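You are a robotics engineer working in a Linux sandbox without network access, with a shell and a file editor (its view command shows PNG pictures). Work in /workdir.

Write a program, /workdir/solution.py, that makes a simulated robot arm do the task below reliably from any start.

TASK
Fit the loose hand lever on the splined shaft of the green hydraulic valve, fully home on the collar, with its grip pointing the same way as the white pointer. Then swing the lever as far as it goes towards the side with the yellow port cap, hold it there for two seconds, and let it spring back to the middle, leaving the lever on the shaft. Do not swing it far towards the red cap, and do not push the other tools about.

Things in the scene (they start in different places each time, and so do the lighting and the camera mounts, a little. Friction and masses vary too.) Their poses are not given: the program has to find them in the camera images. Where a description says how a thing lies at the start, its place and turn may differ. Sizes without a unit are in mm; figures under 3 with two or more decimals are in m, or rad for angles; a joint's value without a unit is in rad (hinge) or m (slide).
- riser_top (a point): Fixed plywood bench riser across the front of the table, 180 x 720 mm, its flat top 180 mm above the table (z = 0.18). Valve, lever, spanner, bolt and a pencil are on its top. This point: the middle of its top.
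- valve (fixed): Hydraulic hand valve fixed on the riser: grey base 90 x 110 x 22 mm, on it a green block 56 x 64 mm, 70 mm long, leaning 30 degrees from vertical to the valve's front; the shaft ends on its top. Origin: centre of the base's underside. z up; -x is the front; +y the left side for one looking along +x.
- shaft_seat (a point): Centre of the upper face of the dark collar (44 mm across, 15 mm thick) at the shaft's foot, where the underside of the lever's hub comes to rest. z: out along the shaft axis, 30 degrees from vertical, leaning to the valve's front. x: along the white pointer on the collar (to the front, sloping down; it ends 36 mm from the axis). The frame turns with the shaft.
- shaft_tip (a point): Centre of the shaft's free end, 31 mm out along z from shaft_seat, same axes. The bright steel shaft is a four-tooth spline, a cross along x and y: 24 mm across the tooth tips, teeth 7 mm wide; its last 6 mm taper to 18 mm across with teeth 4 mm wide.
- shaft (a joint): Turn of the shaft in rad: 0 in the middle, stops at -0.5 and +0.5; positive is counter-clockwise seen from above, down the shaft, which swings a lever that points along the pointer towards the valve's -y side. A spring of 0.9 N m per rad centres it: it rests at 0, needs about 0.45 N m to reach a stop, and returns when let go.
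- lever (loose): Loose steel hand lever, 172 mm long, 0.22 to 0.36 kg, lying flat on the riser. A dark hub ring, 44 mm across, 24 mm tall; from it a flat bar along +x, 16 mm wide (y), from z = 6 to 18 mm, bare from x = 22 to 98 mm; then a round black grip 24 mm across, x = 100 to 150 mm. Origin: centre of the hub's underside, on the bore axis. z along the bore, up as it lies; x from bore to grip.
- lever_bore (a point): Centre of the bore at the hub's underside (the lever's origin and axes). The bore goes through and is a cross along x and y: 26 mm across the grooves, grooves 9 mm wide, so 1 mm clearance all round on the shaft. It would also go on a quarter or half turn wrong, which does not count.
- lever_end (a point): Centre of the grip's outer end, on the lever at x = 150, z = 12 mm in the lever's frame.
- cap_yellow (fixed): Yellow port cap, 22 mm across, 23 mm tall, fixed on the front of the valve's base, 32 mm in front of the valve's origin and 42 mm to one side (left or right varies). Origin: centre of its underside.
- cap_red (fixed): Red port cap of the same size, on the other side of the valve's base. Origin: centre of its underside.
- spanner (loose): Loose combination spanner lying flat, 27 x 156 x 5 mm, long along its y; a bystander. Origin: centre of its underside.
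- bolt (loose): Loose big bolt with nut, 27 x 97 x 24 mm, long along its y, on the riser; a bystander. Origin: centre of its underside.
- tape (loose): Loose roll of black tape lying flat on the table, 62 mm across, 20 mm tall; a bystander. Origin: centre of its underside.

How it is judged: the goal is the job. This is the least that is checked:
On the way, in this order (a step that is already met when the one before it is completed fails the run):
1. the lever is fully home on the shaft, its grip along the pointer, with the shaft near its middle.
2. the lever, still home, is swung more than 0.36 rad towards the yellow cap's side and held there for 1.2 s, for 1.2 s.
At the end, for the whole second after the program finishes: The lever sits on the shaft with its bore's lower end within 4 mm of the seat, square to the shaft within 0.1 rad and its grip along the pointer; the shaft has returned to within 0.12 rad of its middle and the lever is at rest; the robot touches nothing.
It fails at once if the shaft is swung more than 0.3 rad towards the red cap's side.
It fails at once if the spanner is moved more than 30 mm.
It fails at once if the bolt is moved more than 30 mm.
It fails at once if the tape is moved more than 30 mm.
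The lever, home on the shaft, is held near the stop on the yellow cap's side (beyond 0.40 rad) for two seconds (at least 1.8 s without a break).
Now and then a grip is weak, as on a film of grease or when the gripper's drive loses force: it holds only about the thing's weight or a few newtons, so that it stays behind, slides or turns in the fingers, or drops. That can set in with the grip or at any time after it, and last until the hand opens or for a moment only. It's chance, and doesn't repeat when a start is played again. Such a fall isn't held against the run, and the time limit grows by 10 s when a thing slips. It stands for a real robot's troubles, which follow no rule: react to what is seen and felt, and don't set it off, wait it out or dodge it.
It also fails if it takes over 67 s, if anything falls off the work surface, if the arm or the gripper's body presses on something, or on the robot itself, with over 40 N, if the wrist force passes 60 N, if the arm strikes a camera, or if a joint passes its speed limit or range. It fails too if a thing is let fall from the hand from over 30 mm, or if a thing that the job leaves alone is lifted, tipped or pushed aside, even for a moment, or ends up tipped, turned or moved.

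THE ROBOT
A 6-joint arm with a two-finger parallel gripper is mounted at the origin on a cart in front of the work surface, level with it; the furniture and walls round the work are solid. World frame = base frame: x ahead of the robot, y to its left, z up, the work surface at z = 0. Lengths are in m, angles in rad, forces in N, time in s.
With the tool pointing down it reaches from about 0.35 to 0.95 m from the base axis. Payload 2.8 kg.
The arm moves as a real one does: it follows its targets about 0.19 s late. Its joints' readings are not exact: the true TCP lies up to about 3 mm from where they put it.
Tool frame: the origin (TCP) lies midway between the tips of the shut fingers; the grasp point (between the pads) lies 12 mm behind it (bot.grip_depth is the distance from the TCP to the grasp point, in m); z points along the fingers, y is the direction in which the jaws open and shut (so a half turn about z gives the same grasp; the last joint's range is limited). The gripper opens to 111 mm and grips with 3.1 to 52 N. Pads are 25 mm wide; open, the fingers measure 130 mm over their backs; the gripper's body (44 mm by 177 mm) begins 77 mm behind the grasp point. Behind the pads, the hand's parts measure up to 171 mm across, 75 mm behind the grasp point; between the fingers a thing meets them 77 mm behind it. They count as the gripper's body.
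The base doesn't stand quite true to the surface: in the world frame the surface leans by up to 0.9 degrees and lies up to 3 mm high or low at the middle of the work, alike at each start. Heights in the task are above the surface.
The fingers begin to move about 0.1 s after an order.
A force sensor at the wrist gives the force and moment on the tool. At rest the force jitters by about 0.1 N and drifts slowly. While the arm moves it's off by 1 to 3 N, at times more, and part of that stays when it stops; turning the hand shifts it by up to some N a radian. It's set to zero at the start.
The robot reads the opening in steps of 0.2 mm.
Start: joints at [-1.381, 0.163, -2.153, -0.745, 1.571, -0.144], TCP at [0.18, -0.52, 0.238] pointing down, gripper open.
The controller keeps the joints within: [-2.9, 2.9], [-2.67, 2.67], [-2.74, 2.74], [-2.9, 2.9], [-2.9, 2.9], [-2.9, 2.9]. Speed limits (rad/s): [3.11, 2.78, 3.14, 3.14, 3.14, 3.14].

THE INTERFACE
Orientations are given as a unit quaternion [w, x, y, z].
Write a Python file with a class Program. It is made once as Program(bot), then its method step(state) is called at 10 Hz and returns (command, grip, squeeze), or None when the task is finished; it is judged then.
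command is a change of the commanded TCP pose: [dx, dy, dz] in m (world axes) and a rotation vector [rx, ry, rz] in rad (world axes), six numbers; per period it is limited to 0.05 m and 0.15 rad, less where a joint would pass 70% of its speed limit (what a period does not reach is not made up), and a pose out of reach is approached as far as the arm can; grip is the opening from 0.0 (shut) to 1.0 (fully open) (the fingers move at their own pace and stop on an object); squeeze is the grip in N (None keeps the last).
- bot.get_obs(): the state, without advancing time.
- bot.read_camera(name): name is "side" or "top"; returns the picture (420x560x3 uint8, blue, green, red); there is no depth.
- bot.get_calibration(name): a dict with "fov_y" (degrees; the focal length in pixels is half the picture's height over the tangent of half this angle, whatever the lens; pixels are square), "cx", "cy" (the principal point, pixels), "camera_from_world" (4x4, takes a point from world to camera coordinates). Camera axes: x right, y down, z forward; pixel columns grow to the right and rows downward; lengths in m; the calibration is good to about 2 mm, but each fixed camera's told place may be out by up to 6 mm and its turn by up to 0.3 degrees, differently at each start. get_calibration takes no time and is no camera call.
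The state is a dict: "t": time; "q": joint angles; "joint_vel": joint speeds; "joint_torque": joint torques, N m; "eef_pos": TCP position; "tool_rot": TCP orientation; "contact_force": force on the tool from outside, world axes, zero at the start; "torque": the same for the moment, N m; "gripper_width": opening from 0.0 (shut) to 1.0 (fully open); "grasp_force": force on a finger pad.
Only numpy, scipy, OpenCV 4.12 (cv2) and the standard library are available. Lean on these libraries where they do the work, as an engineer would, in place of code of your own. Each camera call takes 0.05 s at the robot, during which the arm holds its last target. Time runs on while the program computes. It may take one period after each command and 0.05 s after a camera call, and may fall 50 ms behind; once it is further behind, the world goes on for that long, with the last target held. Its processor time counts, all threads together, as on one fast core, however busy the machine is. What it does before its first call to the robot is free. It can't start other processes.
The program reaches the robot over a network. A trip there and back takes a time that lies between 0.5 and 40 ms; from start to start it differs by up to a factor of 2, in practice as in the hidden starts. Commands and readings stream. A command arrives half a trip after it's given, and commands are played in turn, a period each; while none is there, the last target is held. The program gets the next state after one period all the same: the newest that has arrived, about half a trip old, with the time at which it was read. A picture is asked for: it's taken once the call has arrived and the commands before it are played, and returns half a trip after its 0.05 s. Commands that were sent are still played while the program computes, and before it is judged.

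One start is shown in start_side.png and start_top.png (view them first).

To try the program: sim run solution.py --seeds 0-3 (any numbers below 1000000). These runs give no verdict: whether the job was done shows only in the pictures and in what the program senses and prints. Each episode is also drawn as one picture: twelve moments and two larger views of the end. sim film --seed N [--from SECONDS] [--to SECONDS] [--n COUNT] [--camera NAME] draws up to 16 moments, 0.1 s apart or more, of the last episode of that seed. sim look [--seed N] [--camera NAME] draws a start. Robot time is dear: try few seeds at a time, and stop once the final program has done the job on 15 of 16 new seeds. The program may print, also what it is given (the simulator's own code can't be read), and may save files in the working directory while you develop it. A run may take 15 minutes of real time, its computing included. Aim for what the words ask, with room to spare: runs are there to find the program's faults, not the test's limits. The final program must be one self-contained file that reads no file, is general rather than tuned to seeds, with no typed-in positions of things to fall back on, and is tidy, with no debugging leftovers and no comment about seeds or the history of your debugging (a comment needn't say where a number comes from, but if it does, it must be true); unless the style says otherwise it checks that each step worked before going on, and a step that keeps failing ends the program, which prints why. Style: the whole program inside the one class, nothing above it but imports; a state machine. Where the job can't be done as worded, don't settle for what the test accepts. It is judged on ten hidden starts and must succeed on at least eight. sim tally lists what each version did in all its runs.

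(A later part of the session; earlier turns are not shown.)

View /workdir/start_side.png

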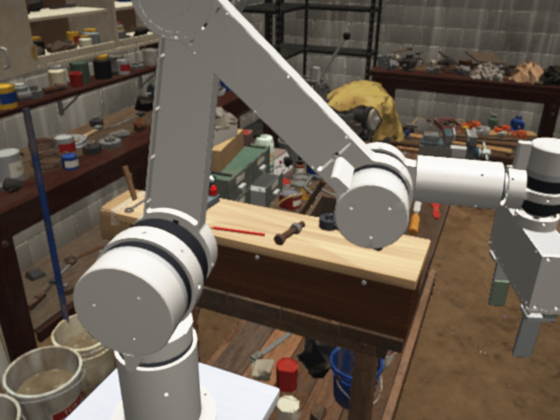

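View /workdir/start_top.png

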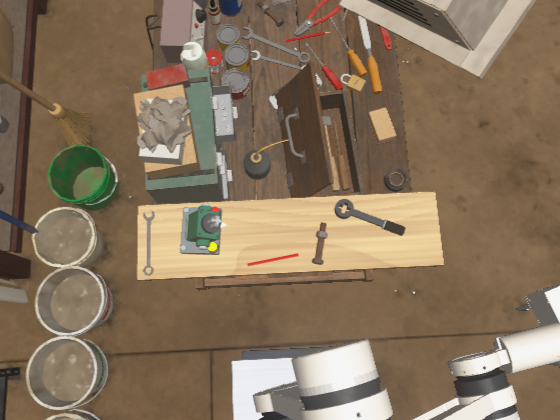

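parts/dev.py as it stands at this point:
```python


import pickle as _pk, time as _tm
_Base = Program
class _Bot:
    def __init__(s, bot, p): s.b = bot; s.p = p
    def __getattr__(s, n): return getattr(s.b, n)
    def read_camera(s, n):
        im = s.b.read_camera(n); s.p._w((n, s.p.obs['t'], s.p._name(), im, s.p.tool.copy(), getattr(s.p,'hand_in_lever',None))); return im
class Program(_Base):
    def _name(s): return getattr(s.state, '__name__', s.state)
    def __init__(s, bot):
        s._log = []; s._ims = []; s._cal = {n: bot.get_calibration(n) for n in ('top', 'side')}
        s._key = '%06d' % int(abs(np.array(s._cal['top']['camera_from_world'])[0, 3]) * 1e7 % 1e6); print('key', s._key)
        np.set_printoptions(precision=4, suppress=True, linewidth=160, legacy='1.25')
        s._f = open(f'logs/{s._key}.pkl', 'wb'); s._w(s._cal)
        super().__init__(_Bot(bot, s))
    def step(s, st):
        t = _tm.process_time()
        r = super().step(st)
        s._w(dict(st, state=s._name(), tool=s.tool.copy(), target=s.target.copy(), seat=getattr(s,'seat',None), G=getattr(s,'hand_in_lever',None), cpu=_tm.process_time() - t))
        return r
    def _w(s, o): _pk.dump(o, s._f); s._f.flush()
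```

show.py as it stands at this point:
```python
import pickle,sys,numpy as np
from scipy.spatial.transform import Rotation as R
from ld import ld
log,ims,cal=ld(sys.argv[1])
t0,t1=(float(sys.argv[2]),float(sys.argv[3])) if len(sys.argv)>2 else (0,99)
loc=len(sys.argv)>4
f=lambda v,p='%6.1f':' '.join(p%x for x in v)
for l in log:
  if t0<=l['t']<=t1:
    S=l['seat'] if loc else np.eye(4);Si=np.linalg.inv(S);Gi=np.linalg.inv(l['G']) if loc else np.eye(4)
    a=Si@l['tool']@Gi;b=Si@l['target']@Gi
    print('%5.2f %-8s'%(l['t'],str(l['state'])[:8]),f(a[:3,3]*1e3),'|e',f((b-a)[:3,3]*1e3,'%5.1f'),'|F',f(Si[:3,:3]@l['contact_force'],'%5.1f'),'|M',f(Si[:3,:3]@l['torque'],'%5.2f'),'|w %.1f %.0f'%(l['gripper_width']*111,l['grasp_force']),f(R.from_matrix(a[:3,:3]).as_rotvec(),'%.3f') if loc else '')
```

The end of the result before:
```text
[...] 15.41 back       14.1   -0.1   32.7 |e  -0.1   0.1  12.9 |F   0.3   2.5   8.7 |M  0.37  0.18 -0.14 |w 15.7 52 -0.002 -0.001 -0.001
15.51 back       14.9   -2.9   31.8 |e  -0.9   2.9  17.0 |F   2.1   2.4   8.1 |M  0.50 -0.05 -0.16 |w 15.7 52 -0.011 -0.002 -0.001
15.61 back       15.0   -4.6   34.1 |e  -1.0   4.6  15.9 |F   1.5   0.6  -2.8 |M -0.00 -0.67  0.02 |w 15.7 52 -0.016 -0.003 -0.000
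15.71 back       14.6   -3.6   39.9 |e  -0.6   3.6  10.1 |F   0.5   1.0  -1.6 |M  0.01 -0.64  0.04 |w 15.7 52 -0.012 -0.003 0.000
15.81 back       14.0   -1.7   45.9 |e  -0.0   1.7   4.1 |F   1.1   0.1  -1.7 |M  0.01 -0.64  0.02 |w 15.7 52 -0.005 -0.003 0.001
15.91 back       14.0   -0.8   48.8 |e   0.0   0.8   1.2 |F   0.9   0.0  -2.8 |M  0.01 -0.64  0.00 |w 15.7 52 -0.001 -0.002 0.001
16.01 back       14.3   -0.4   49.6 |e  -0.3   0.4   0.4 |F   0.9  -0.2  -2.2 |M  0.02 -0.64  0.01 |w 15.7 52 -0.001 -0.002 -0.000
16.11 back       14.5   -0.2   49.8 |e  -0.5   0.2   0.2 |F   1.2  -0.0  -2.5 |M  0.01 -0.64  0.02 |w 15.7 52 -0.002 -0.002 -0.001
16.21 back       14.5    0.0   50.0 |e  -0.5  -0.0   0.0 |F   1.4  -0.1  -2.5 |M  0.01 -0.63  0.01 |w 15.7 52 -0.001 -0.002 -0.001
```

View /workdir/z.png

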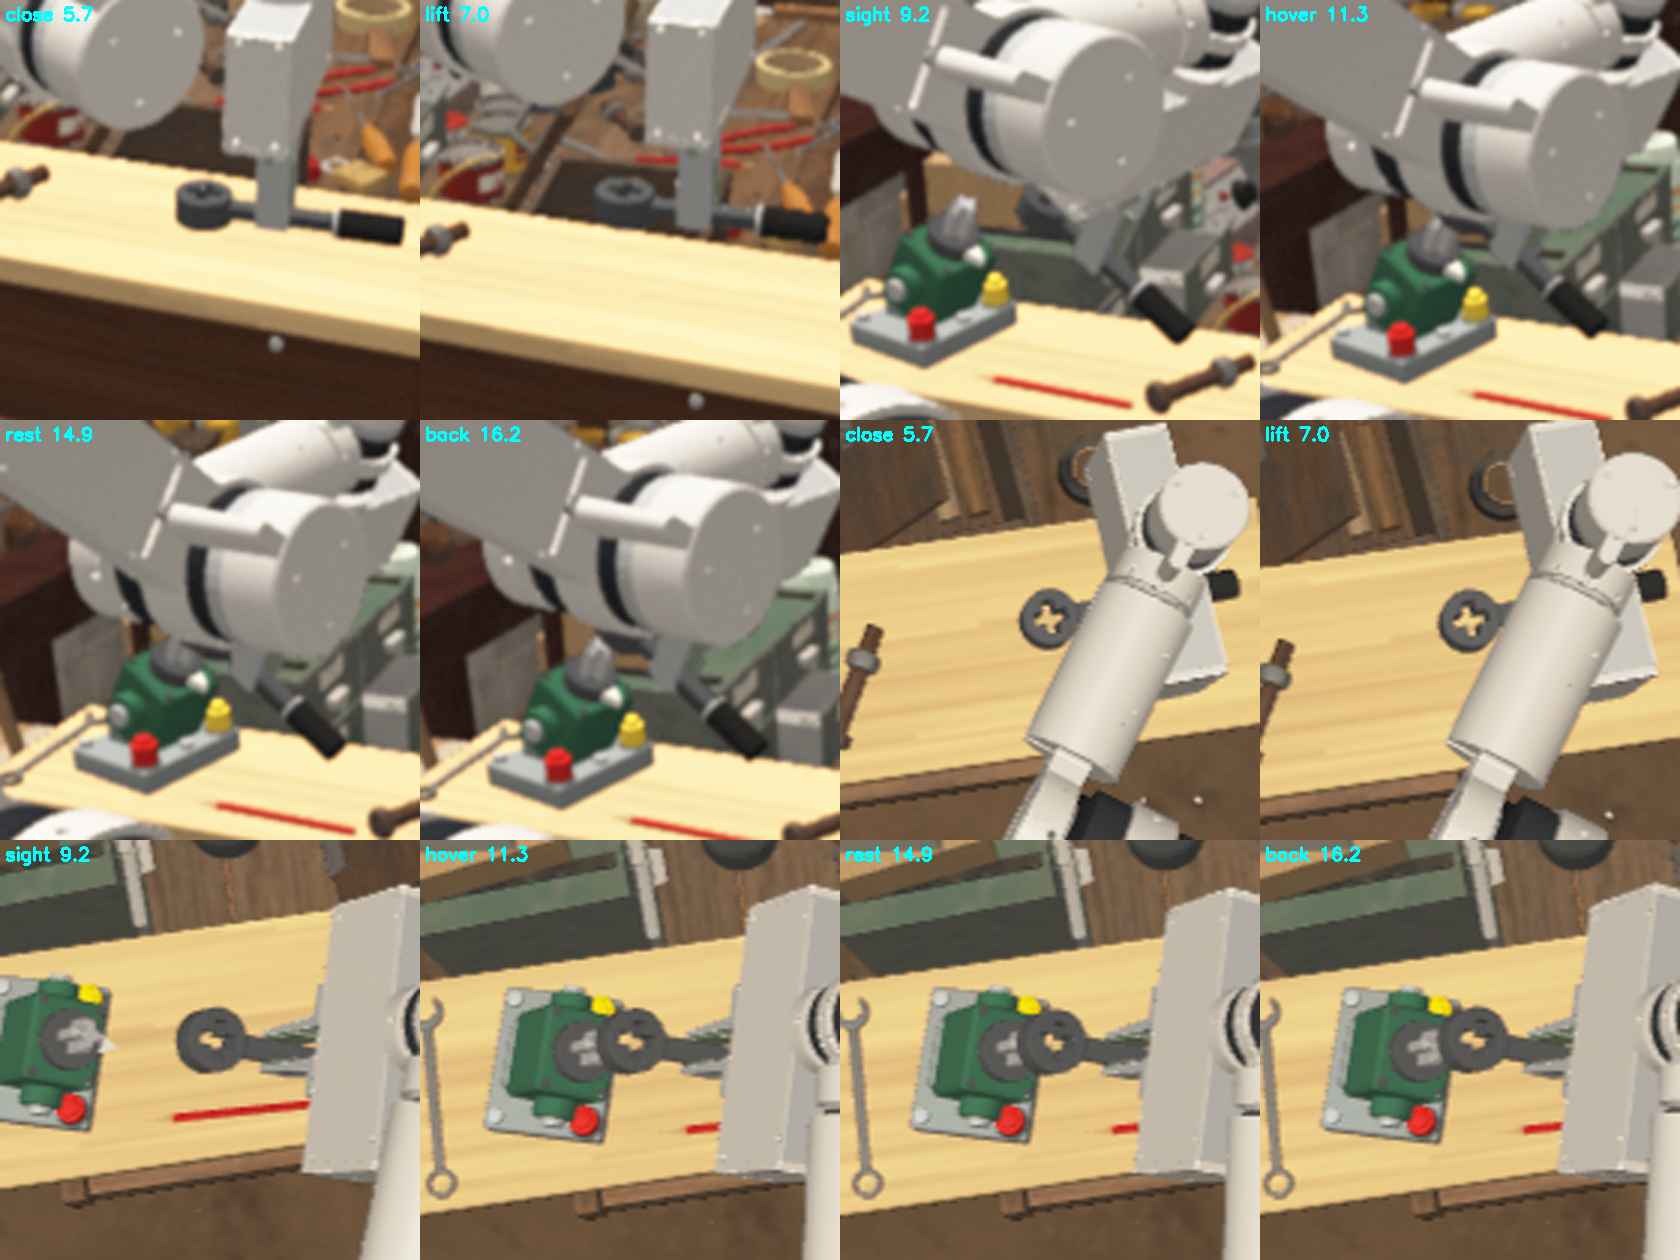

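```bash
cd /workdir; cat > parts/head.py <<'E'
import cv2
import numpy as np
from scipy.optimize import least_squares
from scipy.spatial.transform import Rotation


class Program:
    """Fits the hand lever on the valve's shaft, swings it to the yellow side and lets it return.

    survey -> grasp -> sight -> probe -> insert -> loosen -> swing -> release -> verify,
    with back_off, put_down, withdraw and regrip to recover from a slip or a miss.
    Each state is a generator: it yields one TCP target a period and returns the next state.

    The camera's calibration is coarser than the spline's clearance, so the held hub
    is measured in the same camera as the shaft, and a touch supplies the depth.
    """

    DT = 0.1
    MAX_TRIES = 5                 # entries to one state before giving up

    RISER_Z = 0.18
    RISER_SIZE = (0.18, 0.72)
    SHAFT_LENGTH = 0.031
    BAR_WIDTH = 0.016
    CAP_BEARING = 2.15            # of a cap from the green block, in the valve's frame

    FULL_OPENING = 0.111
    FIRM, LIGHT = 52.0, 10.0      # squeezes, N
    GRASP_X, GRASP_Z = 0.047, 0.004   # the TCP in the lever's frame
    STOP_TORQUE = 0.7             # N m, clearly more than the spring alone gives

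    SUPERSAMPLE = 5
    MISMATCH = 14                 # mean pixel error above which a fit is rejected
    SHIFT_X, SHIFT_Y, SHIFT_Z, ROLL, PITCH, YAW = np.diag([0.001, 0.001, 0.002, 0.04, 0.04, 0.015])
    FLAT = (SHIFT_X, SHIFT_Y, YAW)

    def __init__(self, bot):
        cv2.setNumThreads(1)
        self.bot = bot
        calibration = bot.get_calibration("top")
        self.camera_from_world = np.array(calibration["camera_from_world"])
        self.eye = np.linalg.inv(self.camera_from_world)[:3, 3]
        self.focal = 210 / np.tan(np.radians(calibration["fov_y"]) / 2)
        self.principal = np.array([calibration["cx"], calibration["cy"]])
        self.seat_in_valve = (self._pose((-0.0385, 0, 0.104), (0, -np.pi / 6, 0))
                              @ self._pose(rotvec=(0, 0, np.pi)))

        self._sense(bot.get_obs())
        self.target = self.tool
        self.park = self._pose((0, 0, 0.08)) @ self.tool
        self.opening, self.squeeze, self.holding = self.FULL_OPENING, self.FIRM, False

        self.backdrop = self.riser_centre = self.riser_mask = self.wood = None
        self.seen_seat = None     # the seat where the camera puts it
        self.seat = None          # the seat where the arm has to put the lever
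        self.side = None          # sign of the turn towards the yellow cap
        self.lever = self.free_spot = self.hand_in_lever = self.free_force = None

        self.tries = {}
        self._enter(self.survey)

    def step(self, state):
        self._sense(state)
        if self.holding and self.width < self.BAR_WIDTH / 2:
            self._enter(self._setback("the lever fell from the hand", self.withdraw))
        while self.state:
            try:
                goal = next(self.activity)
            except StopIteration as finished:
                self._enter(finished.value)
                continue
            turn = Rotation.from_matrix(goal[:3, :3] @ self.target[:3, :3].T).as_rotvec()
            command = np.r_[goal[:3, 3] - self.target[:3, 3], turn]
            self.target = goal
            return command, self.opening / self.FULL_OPENING, self.squeeze
        return None

    def _enter(self, state):
        if state:
            self.tries[state] = self.tries.get(state, 0) + 1
            if self.tries[state] > self.MAX_TRIES:
                print(f"Giving up after {self.MAX_TRIES} tries of '{state.__name__}': {self.trouble}.")
                state = None
        self.state, self.activity = state, state() if state else None

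    def _setback(self, trouble, remedy):
        self.trouble = trouble
        print(f"{self.obs['t']:.1f} s, {self.state.__name__}: {trouble}.")
        return remedy

    # -------------------------------------------------------------- states

    def survey(self):
        """With the arm out of view, find the riser, the valve and the lever."""
        yield self.target
        image = self.backdrop = self.bot.read_camera("top")
        if self.seen_seat is None:
            riser = self._find_riser(image)
            if riser is None:
                return self._setback("the riser is not in sight", self.survey)
            self.riser_centre, self.riser_mask, self.wood = riser
            valve = self._find_valve(image)
            if valve is None:
                return self._setback("the valve is not in sight", self.survey)
            self.seen_seat, self.side = valve
        self.lever = self._find_lever(image)
        print('survey', self.riser_centre, self.seen_seat[:3,3], self.side, np.hstack(self.dbg))  #DBG
        if self.lever is not None:
            return self.grasp
        if self.seat is not None and self._lever_on_shaft(image):
            return self.regrip
        return self._setback("the lever is not in sight", self.survey)

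    def grasp(self):
        """Take the bar near the lever's centre of mass and lift it."""
        grasps = [self._pose((self.GRASP_X, 0, self.GRASP_Z), flip)
                  for flip in ((np.pi, 0, 0), (0, np.pi, 0))]
        self.hand_in_lever = max(grasps, key=lambda g: (self.lever @ g)[:3, 0] @ self.park[:3, 0])
        hand = self.lever @ self.hand_in_lever
        if self.free_spot is None:
            self.free_spot = self.lever
        self.opening, self.squeeze = 0.05, self.FIRM
        yield from self._move(self._pose((0, 0, 0.07)) @ hand, 0.3)
        yield from self._move(hand, 0.07)
        yield from self._settle()
        yield from self._close()
        if abs(self.width - self.BAR_WIDTH) > 0.003:
            return self._setback("the fingers missed the bar", self.withdraw)
        self.holding = True
        yield from self._move(self._pose((0, 0, 0.045)) @ hand, 0.035)
        return self.sight

    def sight(self):
        """Carry the lever, square to the shaft, to the valve's front and measure its hub there."""
        front = self.seen_seat @ self._pose((0.07, 0, 0.075))
        yield from self._move(front @ self.hand_in_lever, 0.2)
        yield from self._settle()
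        image = self.bot.read_camera("top")
        expected = self.tool @ np.linalg.inv(self.hand_in_lever)
        middle = (0, 0, 0.012)
        options = dict(backdrop=self.backdrop, focus=(middle, 15))
        seen, _, _ = self._fit(image, self._lever_model, expected,
                               (self.SHIFT_X, self.SHIFT_Y), (5, 3), **options)
        seen, error, _ = self._fit(image, self._lever_model, seen,
                                   (self.SHIFT_X, self.SHIFT_Y, self.PITCH), (1.5, 1), **options)
        slip = np.linalg.inv(expected) @ seen
        pitch = Rotation.from_matrix(slip[:3, :3]).as_rotvec()[1]
        print('sight', round(self.obs['t'],1), slip[:3,3], round(pitch,3), round(error,1))  #DBG
        if error > self.MISMATCH or abs(pitch) > 0.07 or np.linalg.norm(slip[:3, 3]) > 0.025:
            return self._setback("the lever has shifted in the fingers", self.put_down)
        offset = self._apply(expected, middle) - self._apply(seen, middle)
        self.seat = self._pose(offset) @ self.seen_seat
        return self.probe

    def probe(self):
        """Touch the shaft's tip with the hub's rim, to place the seat along the line of sight."""
        yield from self._move(self._hand_at((0.02, 0, self.SHAFT_LENGTH + 0.02)), 0.08)
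        yield from self._move(self._hand_at((-0.011, 0, self.SHAFT_LENGTH + 0.011)), 0.04)
        yield from self._settle()
        recent = [self._seat_force()[2]] * 6
        while self._seat_force()[2] - np.median(recent[-8:]) < 1.5:
            if self._hub()[2] < self.SHAFT_LENGTH - 0.009:
                return self._setback("the shaft's tip was not felt", self.back_off)
            recent.append(self._seat_force()[2])
            yield self._nudged((0, 0, -0.0004))
        excess = self._hub()[2] - self.SHAFT_LENGTH
        print('probe', round(self.obs['t'],1), round(excess*1e3,1))  #DBG
        for _ in range(4):
            yield self._nudged((0, 0, 0.001))
        ray = self.eye - self.seen_seat[:3, 3]
        self.seat = self._pose(ray * excess / (ray @ self.seat[:3, 2])) @ self.seat
        yield from self._move(self._hand_at((0, 0, self.SHAFT_LENGTH + 0.003)), 0.014)
        yield from self._settle()
        self.free_force = yield from self._average(self._seat_force)
        return self.insert

    def insert(self):
        """Feed the hub down the shaft, giving way to side forces, until the collar stops it."""
        heights = []
        for _ in range(round(12 / self.DT)):
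            force = self._seat_force() - self.free_force
            height = self._hub()[2]
            heights.append(height)
            if force[2] > 6 and len(heights) > 5 and heights[-6] - height < 0.0004:
                print('insert', round(self.obs['t'],1), self._hub()*1e3, force)  #DBG
                if height < 0.002:
                    return self.loosen
                if force[2] > 10:
                    break
            if height < -0.004:
                return self._setback("the collar was not felt", self.loosen)
            sideways = 6e-5 * (force[:2] - np.clip(force[:2], -0.7, 0.7))
            feed = 0.0009 if 0.006 < height < 0.023 and force[2] < 4 else 0.0005
            yield self._nudged(np.clip([*sideways, feed * (force[2] / 12 - 1)], -0.001, 0.001))
        return self._setback("the hub did not go down the shaft", self.back_off)

    def loosen(self):
        """Leave the bar some play between the fingers, and see that the lever stays home."""
        self.holding, self.opening = False, self.BAR_WIDTH + 0.005
        yield from self._wait(0.4)
        lie = self._lever_on_shaft(self.bot.read_camera("top"))
        if lie is None:
            return self._setback("the lever is not on the shaft", self.withdraw)
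        if lie[0] > 0.005:
            return self._setback("the lever is not fully home", self.regrip)
        return self.swing

    def swing(self):
        """Push the lever round until the stop is felt, and hold it there."""
        idle = yield from self._average(self._shaft_torque)
        start, angle, held = self.target, 0.0, 0.0
        for _ in range(round(10 / self.DT)):
            torque = self._shaft_torque() - idle
            at_stop = angle > 0.5 and torque > self.STOP_TORQUE - 0.1
            held = held + self.DT if at_stop else 0.0
            if held > 2.15:
                print('swing', round(self.obs['t'],1), round(angle,3), round(torque,2))  #DBG
                return self.release
            if angle > 0.85:
                break
            if angle < 0.48 and torque < self.STOP_TORQUE:
                angle += min(0.005 + 0.3 * angle, 0.03, 0.008 + 0.3 * (0.48 - angle))
            else:
                angle += np.clip(0.025 * (self.STOP_TORQUE + 0.05 - torque), -0.008, 0.008)
            yield self._swung(start, angle)
        yield from self._let_go()
        return self._setback("the lever was not held at the stop", self.regrip)

    def release(self):
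        """Let the spring take the lever back, and lift the hand clear."""
        yield from self._let_go()
        yield from self._move(self._hand_at((0.01, 0, 0.06)), 0.08)
        yield from self._settle()
        return self.verify

    def verify(self):
        """See that the lever is still home, and back in the middle."""
        yield self.target
        lie = self._lever_on_shaft(self.bot.read_camera("top"))
        if lie is None:
            return self._setback("the lever came off the shaft", self.withdraw)
        if lie[0] > 0.005 or abs(lie[1]) > 0.2:
            return self._setback("the lever is not home in the middle", self.regrip)
        print("Done: the lever is home, was held at the yellow stop and has sprung back.")
        return None

    def back_off(self):
        """Lift the lever off the shaft."""
        rise = self.SHAFT_LENGTH + 0.025 - self._hub()[2]
        yield from self._move(self._nudged((0, 0, rise)), 0.02)
        yield from self._move(self._hand_at((0.07, 0, 0.08)), 0.1)
        return self.put_down

    def put_down(self):
        """Lay the lever where it first lay, held lightly so that the riser can level it."""
        hand = self.free_spot @ self.hand_in_lever
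        yield from self._move(self._pose((0, 0, 0.08)) @ hand, 0.25)
        yield from self._move(self._pose((0, 0, 0.025)) @ hand, 0.07)
        self.squeeze = self.LIGHT
        yield from self._move(hand, 0.025)
        yield from self._settle()
        return self.withdraw

    def withdraw(self):
        """Open the hand and take the arm out of the camera's view."""
        self.holding, self.opening = False, 0.05
        yield from self._wait(0.4)
        yield from self._move(self.target @ self._pose((0, 0, -0.07)), 0.1)
        yield from self._move(self.park, 0.35)
        return self.survey

    def regrip(self):
        """Take a fresh hold of the lever on the shaft."""
        self.opening, self.squeeze = 0.06, self.FIRM
        yield from self._move(self._hand_at((0, 0, 0.06)), 0.2)
        yield from self._settle()
        lie = self._lever_on_shaft(self.bot.read_camera("top"))
        if lie is None:
            return self._setback("the lever is not on the shaft", self.withdraw)
        yield from self._move(self._hand_at((0, 0, max(lie[0], 0))), 0.06)
        yield from self._settle()
        yield from self._close()
        if abs(self.width - self.BAR_WIDTH) > 0.003:
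            return self._setback("the fingers missed the bar", self.regrip)
        self.holding = True
        return self.insert

    # ---------------------------------------------------- motion and touch

    def _sense(self, obs):
        self.obs = obs
        turn = Rotation.from_quat(obs["tool_rot"], scalar_first=True)
        self.tool = self._pose(obs["eef_pos"], turn.as_rotvec())
        self.width = obs["gripper_width"] * self.FULL_OPENING

    def _hub(self):
        """Position of the held lever's bore in the seat's frame."""
        return (np.linalg.inv(self.seat) @ self.tool @ np.linalg.inv(self.hand_in_lever))[:3, 3]

    def _seat_force(self):
        return self.seat[:3, :3].T @ self.obs["contact_force"]

    def _shaft_torque(self):
        """Moment on the hand about the shaft's axis, positive when it resists the swing."""
        arm = self.tool[:3, 3] - self.seat[:3, 3]
        moment = self.obs["torque"] + np.cross(arm, self.obs["contact_force"])
        return -self.side * moment @ self.seat[:3, 2]

    def _hand_at(self, hub):
        """The TCP pose that puts the bore at a point of the seat's frame."""
        return self.seat @ self._pose(hub) @ self.hand_in_lever

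    def _nudged(self, shift):
        return self._pose(self.seat[:3, :3] @ shift) @ self.target

    def _swung(self, hand, angle):
        turn = self._pose(rotvec=(0, 0, self.side * angle))
        return self.seat @ turn @ np.linalg.inv(self.seat) @ hand

    def _move(self, goal, speed, turn_rate=1.0):
        """Go to a pose at the given mean speed, starting and stopping smoothly.

        The hand's yaw never passes through a half turn, which keeps the last joint in range.
        """
        down = np.diag([1.0, -1.0, -1.0])
        first, last = (np.r_[p[:3, 3], Rotation.from_matrix(p[:3, :3] @ down).as_euler("ZYX")]
                       for p in (self.target, goal))
        way, turn = np.linalg.norm((last - first).reshape(2, 3), axis=1)
        steps = int(np.ceil(max(way / speed, turn / turn_rate, 0.6) / self.DT))
        pace = np.minimum(np.hanning(steps + 2)[1:-1], 0.4)
        for share in np.cumsum(pace) / pace.sum():
            now = first + share * (last - first)
            yield self._pose(now[:3], (Rotation.from_euler("ZYX", now[3:])
                                       * Rotation.from_matrix(down)).as_rotvec())

    def _wait(self, seconds):
        for _ in range(round(seconds / self.DT)):
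            yield self.target

    def _settle(self):
        yield from self._wait(0.4)
        for _ in range(6):
            if np.abs(self.obs["joint_vel"]).max() < 0.01:
                break
            yield self.target

    def _average(self, reading):
        samples = []
        for _ in range(3):
            yield self.target
            samples.append(reading())
        return np.mean(samples, axis=0)

    def _close(self):
        self.opening = 0.0
        yield from self._wait(0.4)
        for _ in range(15):
            before = self.width
            yield self.target
            if abs(before - self.width) < 0.0005:
                break

    def _let_go(self):
        """Open gradually, so that the finger brakes the spring, then turn the open hand back."""
        for opening in np.linspace(self.opening, self.FULL_OPENING, 12):
            self.opening = opening
            yield self.target
        yield from self._wait(0.2)
        yield from self._move(self._hand_at((0, 0, 0.01)), 0.05, 0.7)

E
cat > mk.sh <<'E'
cat parts/head.py parts/vision.py parts/dev.py > dev.py
cat parts/head.py parts/vision.py | grep -v '#DBG' > solution.py
E
sed -i "s/    S=l\['seat'\] if loc/    if loc and l['seat'] is None: continue\n    S=l['seat'] if loc/" show.py
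sh mk.sh; sim run dev.py --seeds 0; python3 show.py 893111 12 40 l
```

```text
seed 0: stopped at 20.20 s: the program stopped with an error, or used up its computing time (20.2 s, 0.53 s of it while the program computed)
  peaks (forces smoothed over 0.04 s; joint_speed as a share of its limit): {'wrist_N': 16.66, 'joint_speed': 0.33}
  printed:
    Traceback (most recent call last):
      File "/workdir/dev.py", line 630, in step
        r = super().step(st)
      File "/workdir/dev.py", line 68, in step
        goal = next(self.activity)
      File "/workdir/dev.py", line 201, in loosen
        lie = self._lever_on_shaft(self.bot.read_camera("top"))
              ^^^^^^^^^^^^^^^^^^^^
    AttributeError: 'Program' object has no attribute '_lever_on_shaft'
    key 893111
    survey [ 0.4394 -0.0005] [0.4376 0.1983 0.284 ] 1.0 [  0.4227   6.0208   0.4464  -0.1782 -88.1023]
    sight 7.4 [-0.0033  0.0029 -0.    ] -0.043 4.3
    probe 11.7 3.8
    insert 19.8 [-0.3657  1.0772 -0.4501] [ 2.2624 -2.3775 17.848 ]
seed 0 drawn, picture: /workdir/pics/film_15_0.png
1 run
12.08 probe      -9.7    1.0   30.7 |e   0.8  -0.5   2.7 |F   0.2   2.3   6.8 |M  0.40 -0.12 -0.05 |w 15.7 52 0.000 -0.001 -0.000
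12.18 probe      -9.5    0.2   30.4 |e   2.1   0.3   3.1 |F   0.8   3.3  11.9 |M  0.62 -0.09 -0.10 |w 15.7 52 -0.002 -0.001 -0.000
12.28 probe      -9.4   -0.7   30.5 |e   3.7   1.1   3.1 |F   1.0   2.4   8.9 |M  0.53 -0.22 -0.09 |w 15.7 52 -0.004 -0.002 0.000
12.38 probe      -9.3   -1.3   30.6 |e   5.3   1.6   3.2 |F   0.6   2.1   8.3 |M  0.50 -0.23 -0.07 |w 15.7 52 -0.005 -0.002 0.002
12.48 probe      -8.8   -1.6   30.7 |e   6.5   1.7   3.1 |F  -1.0  -0.0   5.3 |M  0.03 -0.01  0.02 |w 15.7 52 -0.005 -0.002 0.004
12.58 probe      -7.1   -1.5   30.9 |e   6.5   1.5   3.0 |F   0.2   0.1  -0.0 |M -0.01 -0.39 -0.00 |w 15.7 52 -0.006 -0.003 0.004
12.68 probe      -5.0   -0.8   32.0 |e   5.0   0.8   2.0 |F   1.8  -0.1  -2.4 |M -0.02 -0.65  0.01 |w 15.7 52 -0.005 -0.003 0.002
12.78 probe      -3.3    0.4   33.9 |e   3.3  -0.4   0.1 |F   1.0  -0.4  -2.2 |M -0.00 -0.62 -0.01 |w 15.7 52 -0.001 -0.003 0.002
12.88 probe      -1.5    0.7   34.7 |e   1.5  -0.7  -0.7 |F   1.1  -0.2  -2.1 |M  0.00 -0.63  0.01 |w 15.7 52 0.001 -0.003 0.001
12.98 probe      -0.3    0.5   34.6 |e   0.3  -0.5  -0.6 |F   1.4   0.3  -1.8 |M  0.00 -0.65  0.02 |w 15.7 52 0.000 -0.003 0.000
13.08 probe       0.2    0.4   34.6 |e  -0.2  -0.4  -0.6 |F   1.1   0.6  -2.0 |M  0.02 -0.63  0.00 |w 15.7 52 0.000 -0.003 -0.000
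13.18 probe       0.1    0.3   34.6 |e  -0.1  -0.3  -0.6 |F   0.9   0.2  -2.2 |M  0.00 -0.61  0.00 |w 15.7 52 -0.000 -0.002 -0.000
13.28 probe       0.2    0.3   34.6 |e  -0.2  -0.3  -0.6 |F   1.4   0.2  -2.0 |M  0.02 -0.63  0.00 |w 15.7 52 -0.000 -0.002 -0.000
13.38 probe       0.2    0.2   34.6 |e  -0.2  -0.2  -0.6 |F   1.3   0.3  -2.3 |M  0.02 -0.62  0.01 |w 15.7 52 -0.000 -0.002 0.000
13.48 probe      -0.0    0.2   34.6 |e   0.0  -0.2  -0.6 |F   1.1  -0.1  -2.2 |M  0.01 -0.63  0.01 |w 15.7 52 -0.000 -0.001 0.000
13.58 insert     -0.0    0.2   34.7 |e   0.0  -0.2  -1.2 |F   1.1   0.1  -2.1 |M  0.00 -0.63  0.01 |w 15.7 52 -0.000 -0.001 -0.000
13.68 insert      0.0    0.2   34.6 |e  -0.0  -0.2  -1.6 |F   1.1   0.2  -2.2 |M  0.01 -0.62  0.00 |w 15.7 52 -0.000 -0.001 -0.000
13.78 insert      0.1    0.1   34.5 |e  -0.1  -0.1  -2.0 |F   1.1   0.1  -2.0 |M  0.00 -0.64  0.01 |w 15.7 52 -0.000 -0.001 -0.000
13.88 insert      0.3   -0.2   34.2 |e  -0.3   0.2  -2.2 |F   1.5  -0.0  -2.2 |M -0.00 -0.62  0.01 |w 15.7 52 -0.001 -0.002 -0.001
13.98 insert      0.6   -0.5   33.8 |e  -0.6   0.5  -2.3 |F   0.9  -0.3  -1.6 |M  0.00 -0.62  0.00 |w 15.7 52 -0.002 -0.002 -0.001
14.08 insert      0.6   -0.6   33.8 |e  -0.6   0.6  -2.7 |F   0.7  -0.2  -1.8 |M -0.01 -0.65  0.01 |w 15.7 52 -0.001 -0.002 -0.001
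14.18 insert      0.1    0.2   34.4 |e  -0.1  -0.2  -3.8 |F   0.9  -0.0  -1.9 |M  0.01 -0.63 -0.01 |w 15.7 52 0.003 -0.001 0.000
14.28 insert      0.5    0.6   33.7 |e  -0.5  -0.6  -3.6 |F   1.2   0.0  -2.2 |M  0.01 -0.63  0.00 |w 15.7 52 0.003 -0.001 -0.001
14.38 insert      1.1    0.9   32.7 |e  -1.1  -0.9  -3.1 |F   1.7   0.2  -2.1 |M  0.00 -0.61 -0.00 |w 15.7 52 0.002 -0.001 -0.003
14.48 insert      1.4    1.2   32.0 |e  -1.4  -1.2  -3.0 |F   1.6   0.2  -1.9 |M  0.03 -0.67 -0.01 |w 15.7 52 0.002 -0.001 -0.004
14.58 insert      1.0    1.0   31.3 |e  -1.0  -1.0  -2.7 |F   1.5   0.3  -2.6 |M -0.00 -0.65 -0.00 |w 15.7 52 0.001 -0.001 -0.003
14.68 insert      0.5    0.6   30.6 |e  -0.5  -0.6  -2.5 |F   1.3   0.0  -2.3 |M  0.01 -0.63  0.01 |w 15.7 52 0.000 -0.001 -0.001
14.78 insert      0.2    0.4   29.9 |e  -0.2  -0.4  -2.4 |F   1.2   0.1  -2.0 |M  0.01 -0.65  0.01 |w 15.7 52 0.000 -0.001 -0.001
14.88 insert      0.0    0.2   29.3 |e  -0.0  -0.2  -2.2 |F   1.9   0.0  -2.3 |M  0.01 -0.63  0.01 |w 15.7 52 -0.000 -0.001 -0.000
14.98 insert     -0.1    0.2   28.8 |e   0.1  -0.2  -2.2 |F   1.4  -0.1  -2.4 |M  0.01 -0.63  0.00 |w 15.7 52 -0.000 -0.001 -0.000
15.08 insert     -0.1    0.2   28.3 |e   0.1  -0.2  -2.2 |F   1.1  -0.2  -2.2 |M -0.01 -0.63  0.01 |w 15.7 52 -0.000 -0.001 -0.000
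15.18 insert     -0.1    0.2   27.8 |e   0.1  -0.2  -2.2 |F   1.2  -0.1  -2.2 |M  0.02 -0.63  0.01 |w 15.7 52 -0.000 -0.001 -0.000
15.28 insert     -0.2    0.2   27.3 |e   0.2  -0.2  -2.2 |F   1.3   0.2  -2.1 |M  0.01 -0.64  0.00 |w 15.7 52 -0.000 -0.001 -0.000
15.38 insert     -0.1    0.2   26.7 |e   0.1  -0.2  -2.2 |F   1.7   0.1  -2.0 |M  0.01 -0.63  0.01 |w 15.7 52 -0.000 -0.001 -0.000
15.48 insert     -0.2    0.2   26.3 |e   0.2  -0.2  -2.2 |F   1.4  -0.3  -1.9 |M -0.01 -0.64  0.01 |w 15.7 52 -0.000 -0.001 -0.000
15.58 insert     -0.1    0.2   25.7 |e   0.1  -0.2  -2.1 |F   1.8   0.2  -2.0 |M  0.01 -0.62  0.00 |w 15.7 52 -0.000 -0.001 -0.000
15.68 insert     -0.2    0.2   25.3 |e   0.2  -0.2  -2.2 |F   1.4   0.8  -2.3 |M  0.03 -0.64  0.01 |w 15.7 52 -0.000 -0.001 -0.000
15.78 insert     -0.2    0.1   24.8 |e   0.2  -0.1  -2.2 |F   1.1   0.6  -2.4 |M  0.02 -0.64 -0.01 |w 15.7 52 -0.000 -0.000 -0.000
15.88 insert     -0.3    0.2   24.3 |e   0.3  -0.2  -2.3 |F   1.3   0.4  -2.4 |M  0.00 -0.62  0.02 |w 15.7 52 -0.000 -0.000 0.000
15.98 insert     -0.0    0.2   23.8 |e   0.0  -0.2  -2.2 |F   1.1   0.2  -2.4 |M  0.01 -0.64  0.01 |w 15.7 52 -0.000 -0.001 -0.000
16.08 insert     -0.0    0.2   23.3 |e   0.0  -0.2  -2.2 |F   1.4   0.4  -2.2 |M  0.02 -0.64  0.02 |w 15.7 52 -0.000 -0.001 -0.000
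16.18 insert     -0.0    0.2   22.7 |e   0.0  -0.2  -2.6 |F   1.4   0.0  -2.1 |M  0.02 -0.62  0.02 |w 15.7 52 -0.000 -0.001 -0.000
16.28 insert     -0.1    0.2   22.3 |e   0.1  -0.2  -3.0 |F   1.4  -0.0  -2.3 |M  0.00 -0.65  0.00 |w 15.7 52 -0.000 -0.001 0.000
16.38 insert     -0.1    0.2   21.7 |e   0.1  -0.2  -3.3 |F   1.5  -0.3  -1.8 |M -0.00 -0.62 -0.01 |w 15.7 52 -0.000 -0.001 0.000
16.48 insert      0.1    0.2   20.9 |e  -0.1  -0.2  -3.4 |F   1.4   0.4  -2.3 |M  0.00 -0.63  0.01 |w 15.7 52 0.000 -0.002 0.000
16.58 insert      0.1    0.2   20.0 |e  -0.1  -0.2  -3.4 |F   1.3   0.1  -2.3 |M  0.03 -0.61 -0.00 |w 15.7 52 -0.000 -0.002 -0.000
16.68 insert      0.1    0.2   19.0 |e  -0.1  -0.2  -3.4 |F   1.2  -0.4  -2.4 |M -0.01 -0.62  0.00 |w 15.7 52 -0.000 -0.002 -0.000
16.78 insert      0.1    0.2   18.2 |e  -0.1  -0.2  -3.4 |F   1.3  -0.1  -2.2 |M  0.02 -0.62  0.00 |w 15.7 52 -0.000 -0.001 -0.000
16.88 insert      0.0    0.2   17.3 |e  -0.0  -0.2  -3.4 |F   1.3   0.7  -2.1 |M  0.01 -0.64 -0.01 |w 15.7 52 -0.000 -0.001 -0.000
16.98 insert     -0.0    0.2   16.4 |e   0.0  -0.2  -3.4 |F   1.2   0.5  -2.0 |M  0.02 -0.64  0.01 |w 15.7 52 -0.000 -0.001 -0.000
17.08 insert     -0.0    0.2   15.5 |e   0.0  -0.2  -3.3 |F   1.1   0.4  -1.5 |M  0.03 -0.63 -0.01 |w 15.7 52 -0.000 -0.001 0.000
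17.18 insert     -0.1    0.2   14.6 |e   0.1  -0.2  -3.4 |F   1.0  -0.2  -2.1 |M  0.00 -0.60  0.01 |w 15.7 52 -0.000 -0.001 -0.000
17.28 insert      0.1    0.2   13.7 |e  -0.1  -0.2  -3.3 |F   1.2   0.1  -2.2 |M  0.03 -0.63 -0.02 |w 15.7 52 -0.000 -0.002 -0.000
17.38 insert      0.1    0.2   12.8 |e  -0.1  -0.2  -3.4 |F   1.8   0.4  -2.2 |M  0.01 -0.64 -0.00 |w 15.7 52 -0.000 -0.002 -0.000
17.48 insert      0.1    0.2   11.9 |e  -0.1  -0.2  -3.4 |F   1.8   0.3  -2.6 |M  0.02 -0.66  0.00 |w 15.7 52 -0.000 -0.002 -0.000
17.58 insert      0.1    0.2   11.0 |e  -0.1  -0.2  -3.4 |F   1.7   0.1  -2.4 |M -0.00 -0.66  0.00 |w 15.7 52 -0.000 -0.001 -0.000
17.68 insert      0.0    0.2   10.2 |e  -0.0  -0.2  -3.5 |F   1.6  -0.6  -2.3 |M -0.00 -0.65  0.01 |w 15.7 52 -0.000 -0.001 -0.000
17.78 insert     -0.0    0.2    9.3 |e   0.0  -0.2  -3.4 |F   1.5  -0.2  -2.2 |M -0.00 -0.63  0.01 |w 15.7 52 -0.000 -0.001 -0.000
17.88 insert     -0.1    0.2    8.3 |e   0.1  -0.2  -3.4 |F   1.2  -0.1  -2.5 |M -0.01 -0.64  0.00 |w 15.7 52 -0.000 -0.001 -0.000
17.98 insert      0.0    0.2    7.4 |e  -0.0  -0.2  -3.4 |F   1.2  -0.5  -2.2 |M  0.01 -0.64  0.00 |w 15.7 52 -0.000 -0.001 -0.000
18.08 insert      0.1    0.2    6.5 |e  -0.1  -0.2  -3.4 |F   1.1   0.3  -2.4 |M  0.03 -0.61 -0.01 |w 15.7 52 -0.000 -0.002 -0.000
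18.18 insert      0.1    0.2    5.6 |e  -0.1  -0.2  -3.0 |F   1.8   0.2  -2.3 |M  0.01 -0.62 -0.00 |w 15.7 52 -0.000 -0.002 -0.000
18.28 insert      0.1    0.2    4.7 |e  -0.1  -0.2  -2.6 |F   1.4   0.5  -2.3 |M  0.00 -0.65  0.00 |w 15.7 52 -0.000 -0.002 -0.000
18.38 insert      0.1    0.2    3.8 |e  -0.1  -0.2  -2.2 |F   0.9   0.6  -2.0 |M  0.01 -0.63  0.01 |w 15.7 52 -0.000 -0.002 -0.000
18.48 insert      0.1    0.2    3.2 |e  -0.1  -0.2  -2.1 |F   1.8   0.3  -2.1 |M  0.01 -0.65 -0.01 |w 15.7 52 -0.001 -0.001 -0.000
18.58 insert     -0.0    0.2    2.8 |e   0.0  -0.2  -2.2 |F   1.3   0.2  -1.8 |M -0.00 -0.64 -0.00 |w 15.7 52 -0.000 -0.001 -0.000
18.68 insert     -0.1    0.2    2.3 |e   0.1  -0.2  -2.2 |F   1.3  -0.1  -2.1 |M  0.02 -0.64  0.00 |w 15.7 52 -0.000 -0.001 0.000
18.78 insert     -0.1    0.2    1.8 |e   0.1  -0.2  -2.2 |F   1.1   0.0  -2.0 |M  0.01 -0.62 -0.00 |w 15.7 52 -0.000 -0.001 0.000
18.88 insert      0.1    0.2    1.3 |e  -0.1  -0.2  -2.2 |F   1.2   0.4  -2.1 |M  0.02 -0.64  0.01 |w 15.7 52 -0.000 -0.002 -0.000
18.98 insert      0.1    0.2    0.8 |e  -0.1  -0.2  -2.2 |F   1.7   0.5  -2.2 |M  0.02 -0.63 -0.01 |w 15.7 52 -0.000 -0.002 0.000
19.08 insert      0.1    0.2    0.3 |e  -0.1  -0.2  -2.2 |F   1.7   0.1  -2.2 |M  0.03 -0.64  0.02 |w 15.7 52 -0.000 -0.002 -0.000
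19.18 insert     -0.1    0.5    0.1 |e   0.1  -0.5  -2.3 |F   2.0  -0.7   2.3 |M -0.12 -0.65  0.02 |w 15.7 52 0.001 -0.001 0.000
19.28 insert     -0.2    0.8   -0.1 |e   0.3  -0.8  -2.3 |F   2.8  -1.2   6.0 |M -0.23 -0.72  0.05 |w 15.7 52 0.002 -0.001 0.001
19.38 insert     -0.3    1.0   -0.3 |e   0.5  -1.2  -2.0 |F   4.5  -3.2  10.8 |M -0.63 -0.93  0.12 |w 15.7 52 0.003 -0.001 0.001
19.48 insert     -0.4    1.1   -0.4 |e   0.8  -1.6  -1.8 |F   5.3  -4.7  13.3 |M -0.97 -0.98  0.21 |w 15.7 52 0.003 -0.001 0.002
19.58 insert     -0.4    1.1   -0.4 |e   1.0  -1.8  -1.6 |F   4.8  -4.5  14.3 |M -1.00 -0.92  0.22 |w 15.7 52 0.004 -0.001 0.002
19.68 insert     -0.4    1.1   -0.4 |e   1.1  -1.9  -1.3 |F   4.3  -3.4  14.7 |M -0.75 -0.80  0.16 |w 15.7 52 0.004 -0.001 0.002
19.78 loosen     -0.4    1.1   -0.5 |e   1.1  -1.9  -1.3 |F   3.4  -2.3  15.6 |M -0.57 -0.64  0.14 |w 15.7 52 0.004 -0.001 0.002
19.88 loosen     -0.4    1.1   -0.5 |e   1.1  -1.9  -1.3 |F   3.1  -2.2  16.4 |M -0.48 -0.53  0.12 |w 15.7 52 0.004 -0.001 0.002
19.98 loosen      0.1    0.4   -1.1 |e   0.7  -1.3  -0.7 |F   0.8   0.0  -0.2 |M -0.01 -0.35  0.01 |w 19.0 0 0.002 -0.001 0.001
20.08 loosen      0.4    0.0   -1.4 |e   0.4  -0.9  -0.3 |F  -0.2  -0.0   0.1 |M  0.01 -0.33  0.01 |w 20.8 0 0.001 -0.001 0.001
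```

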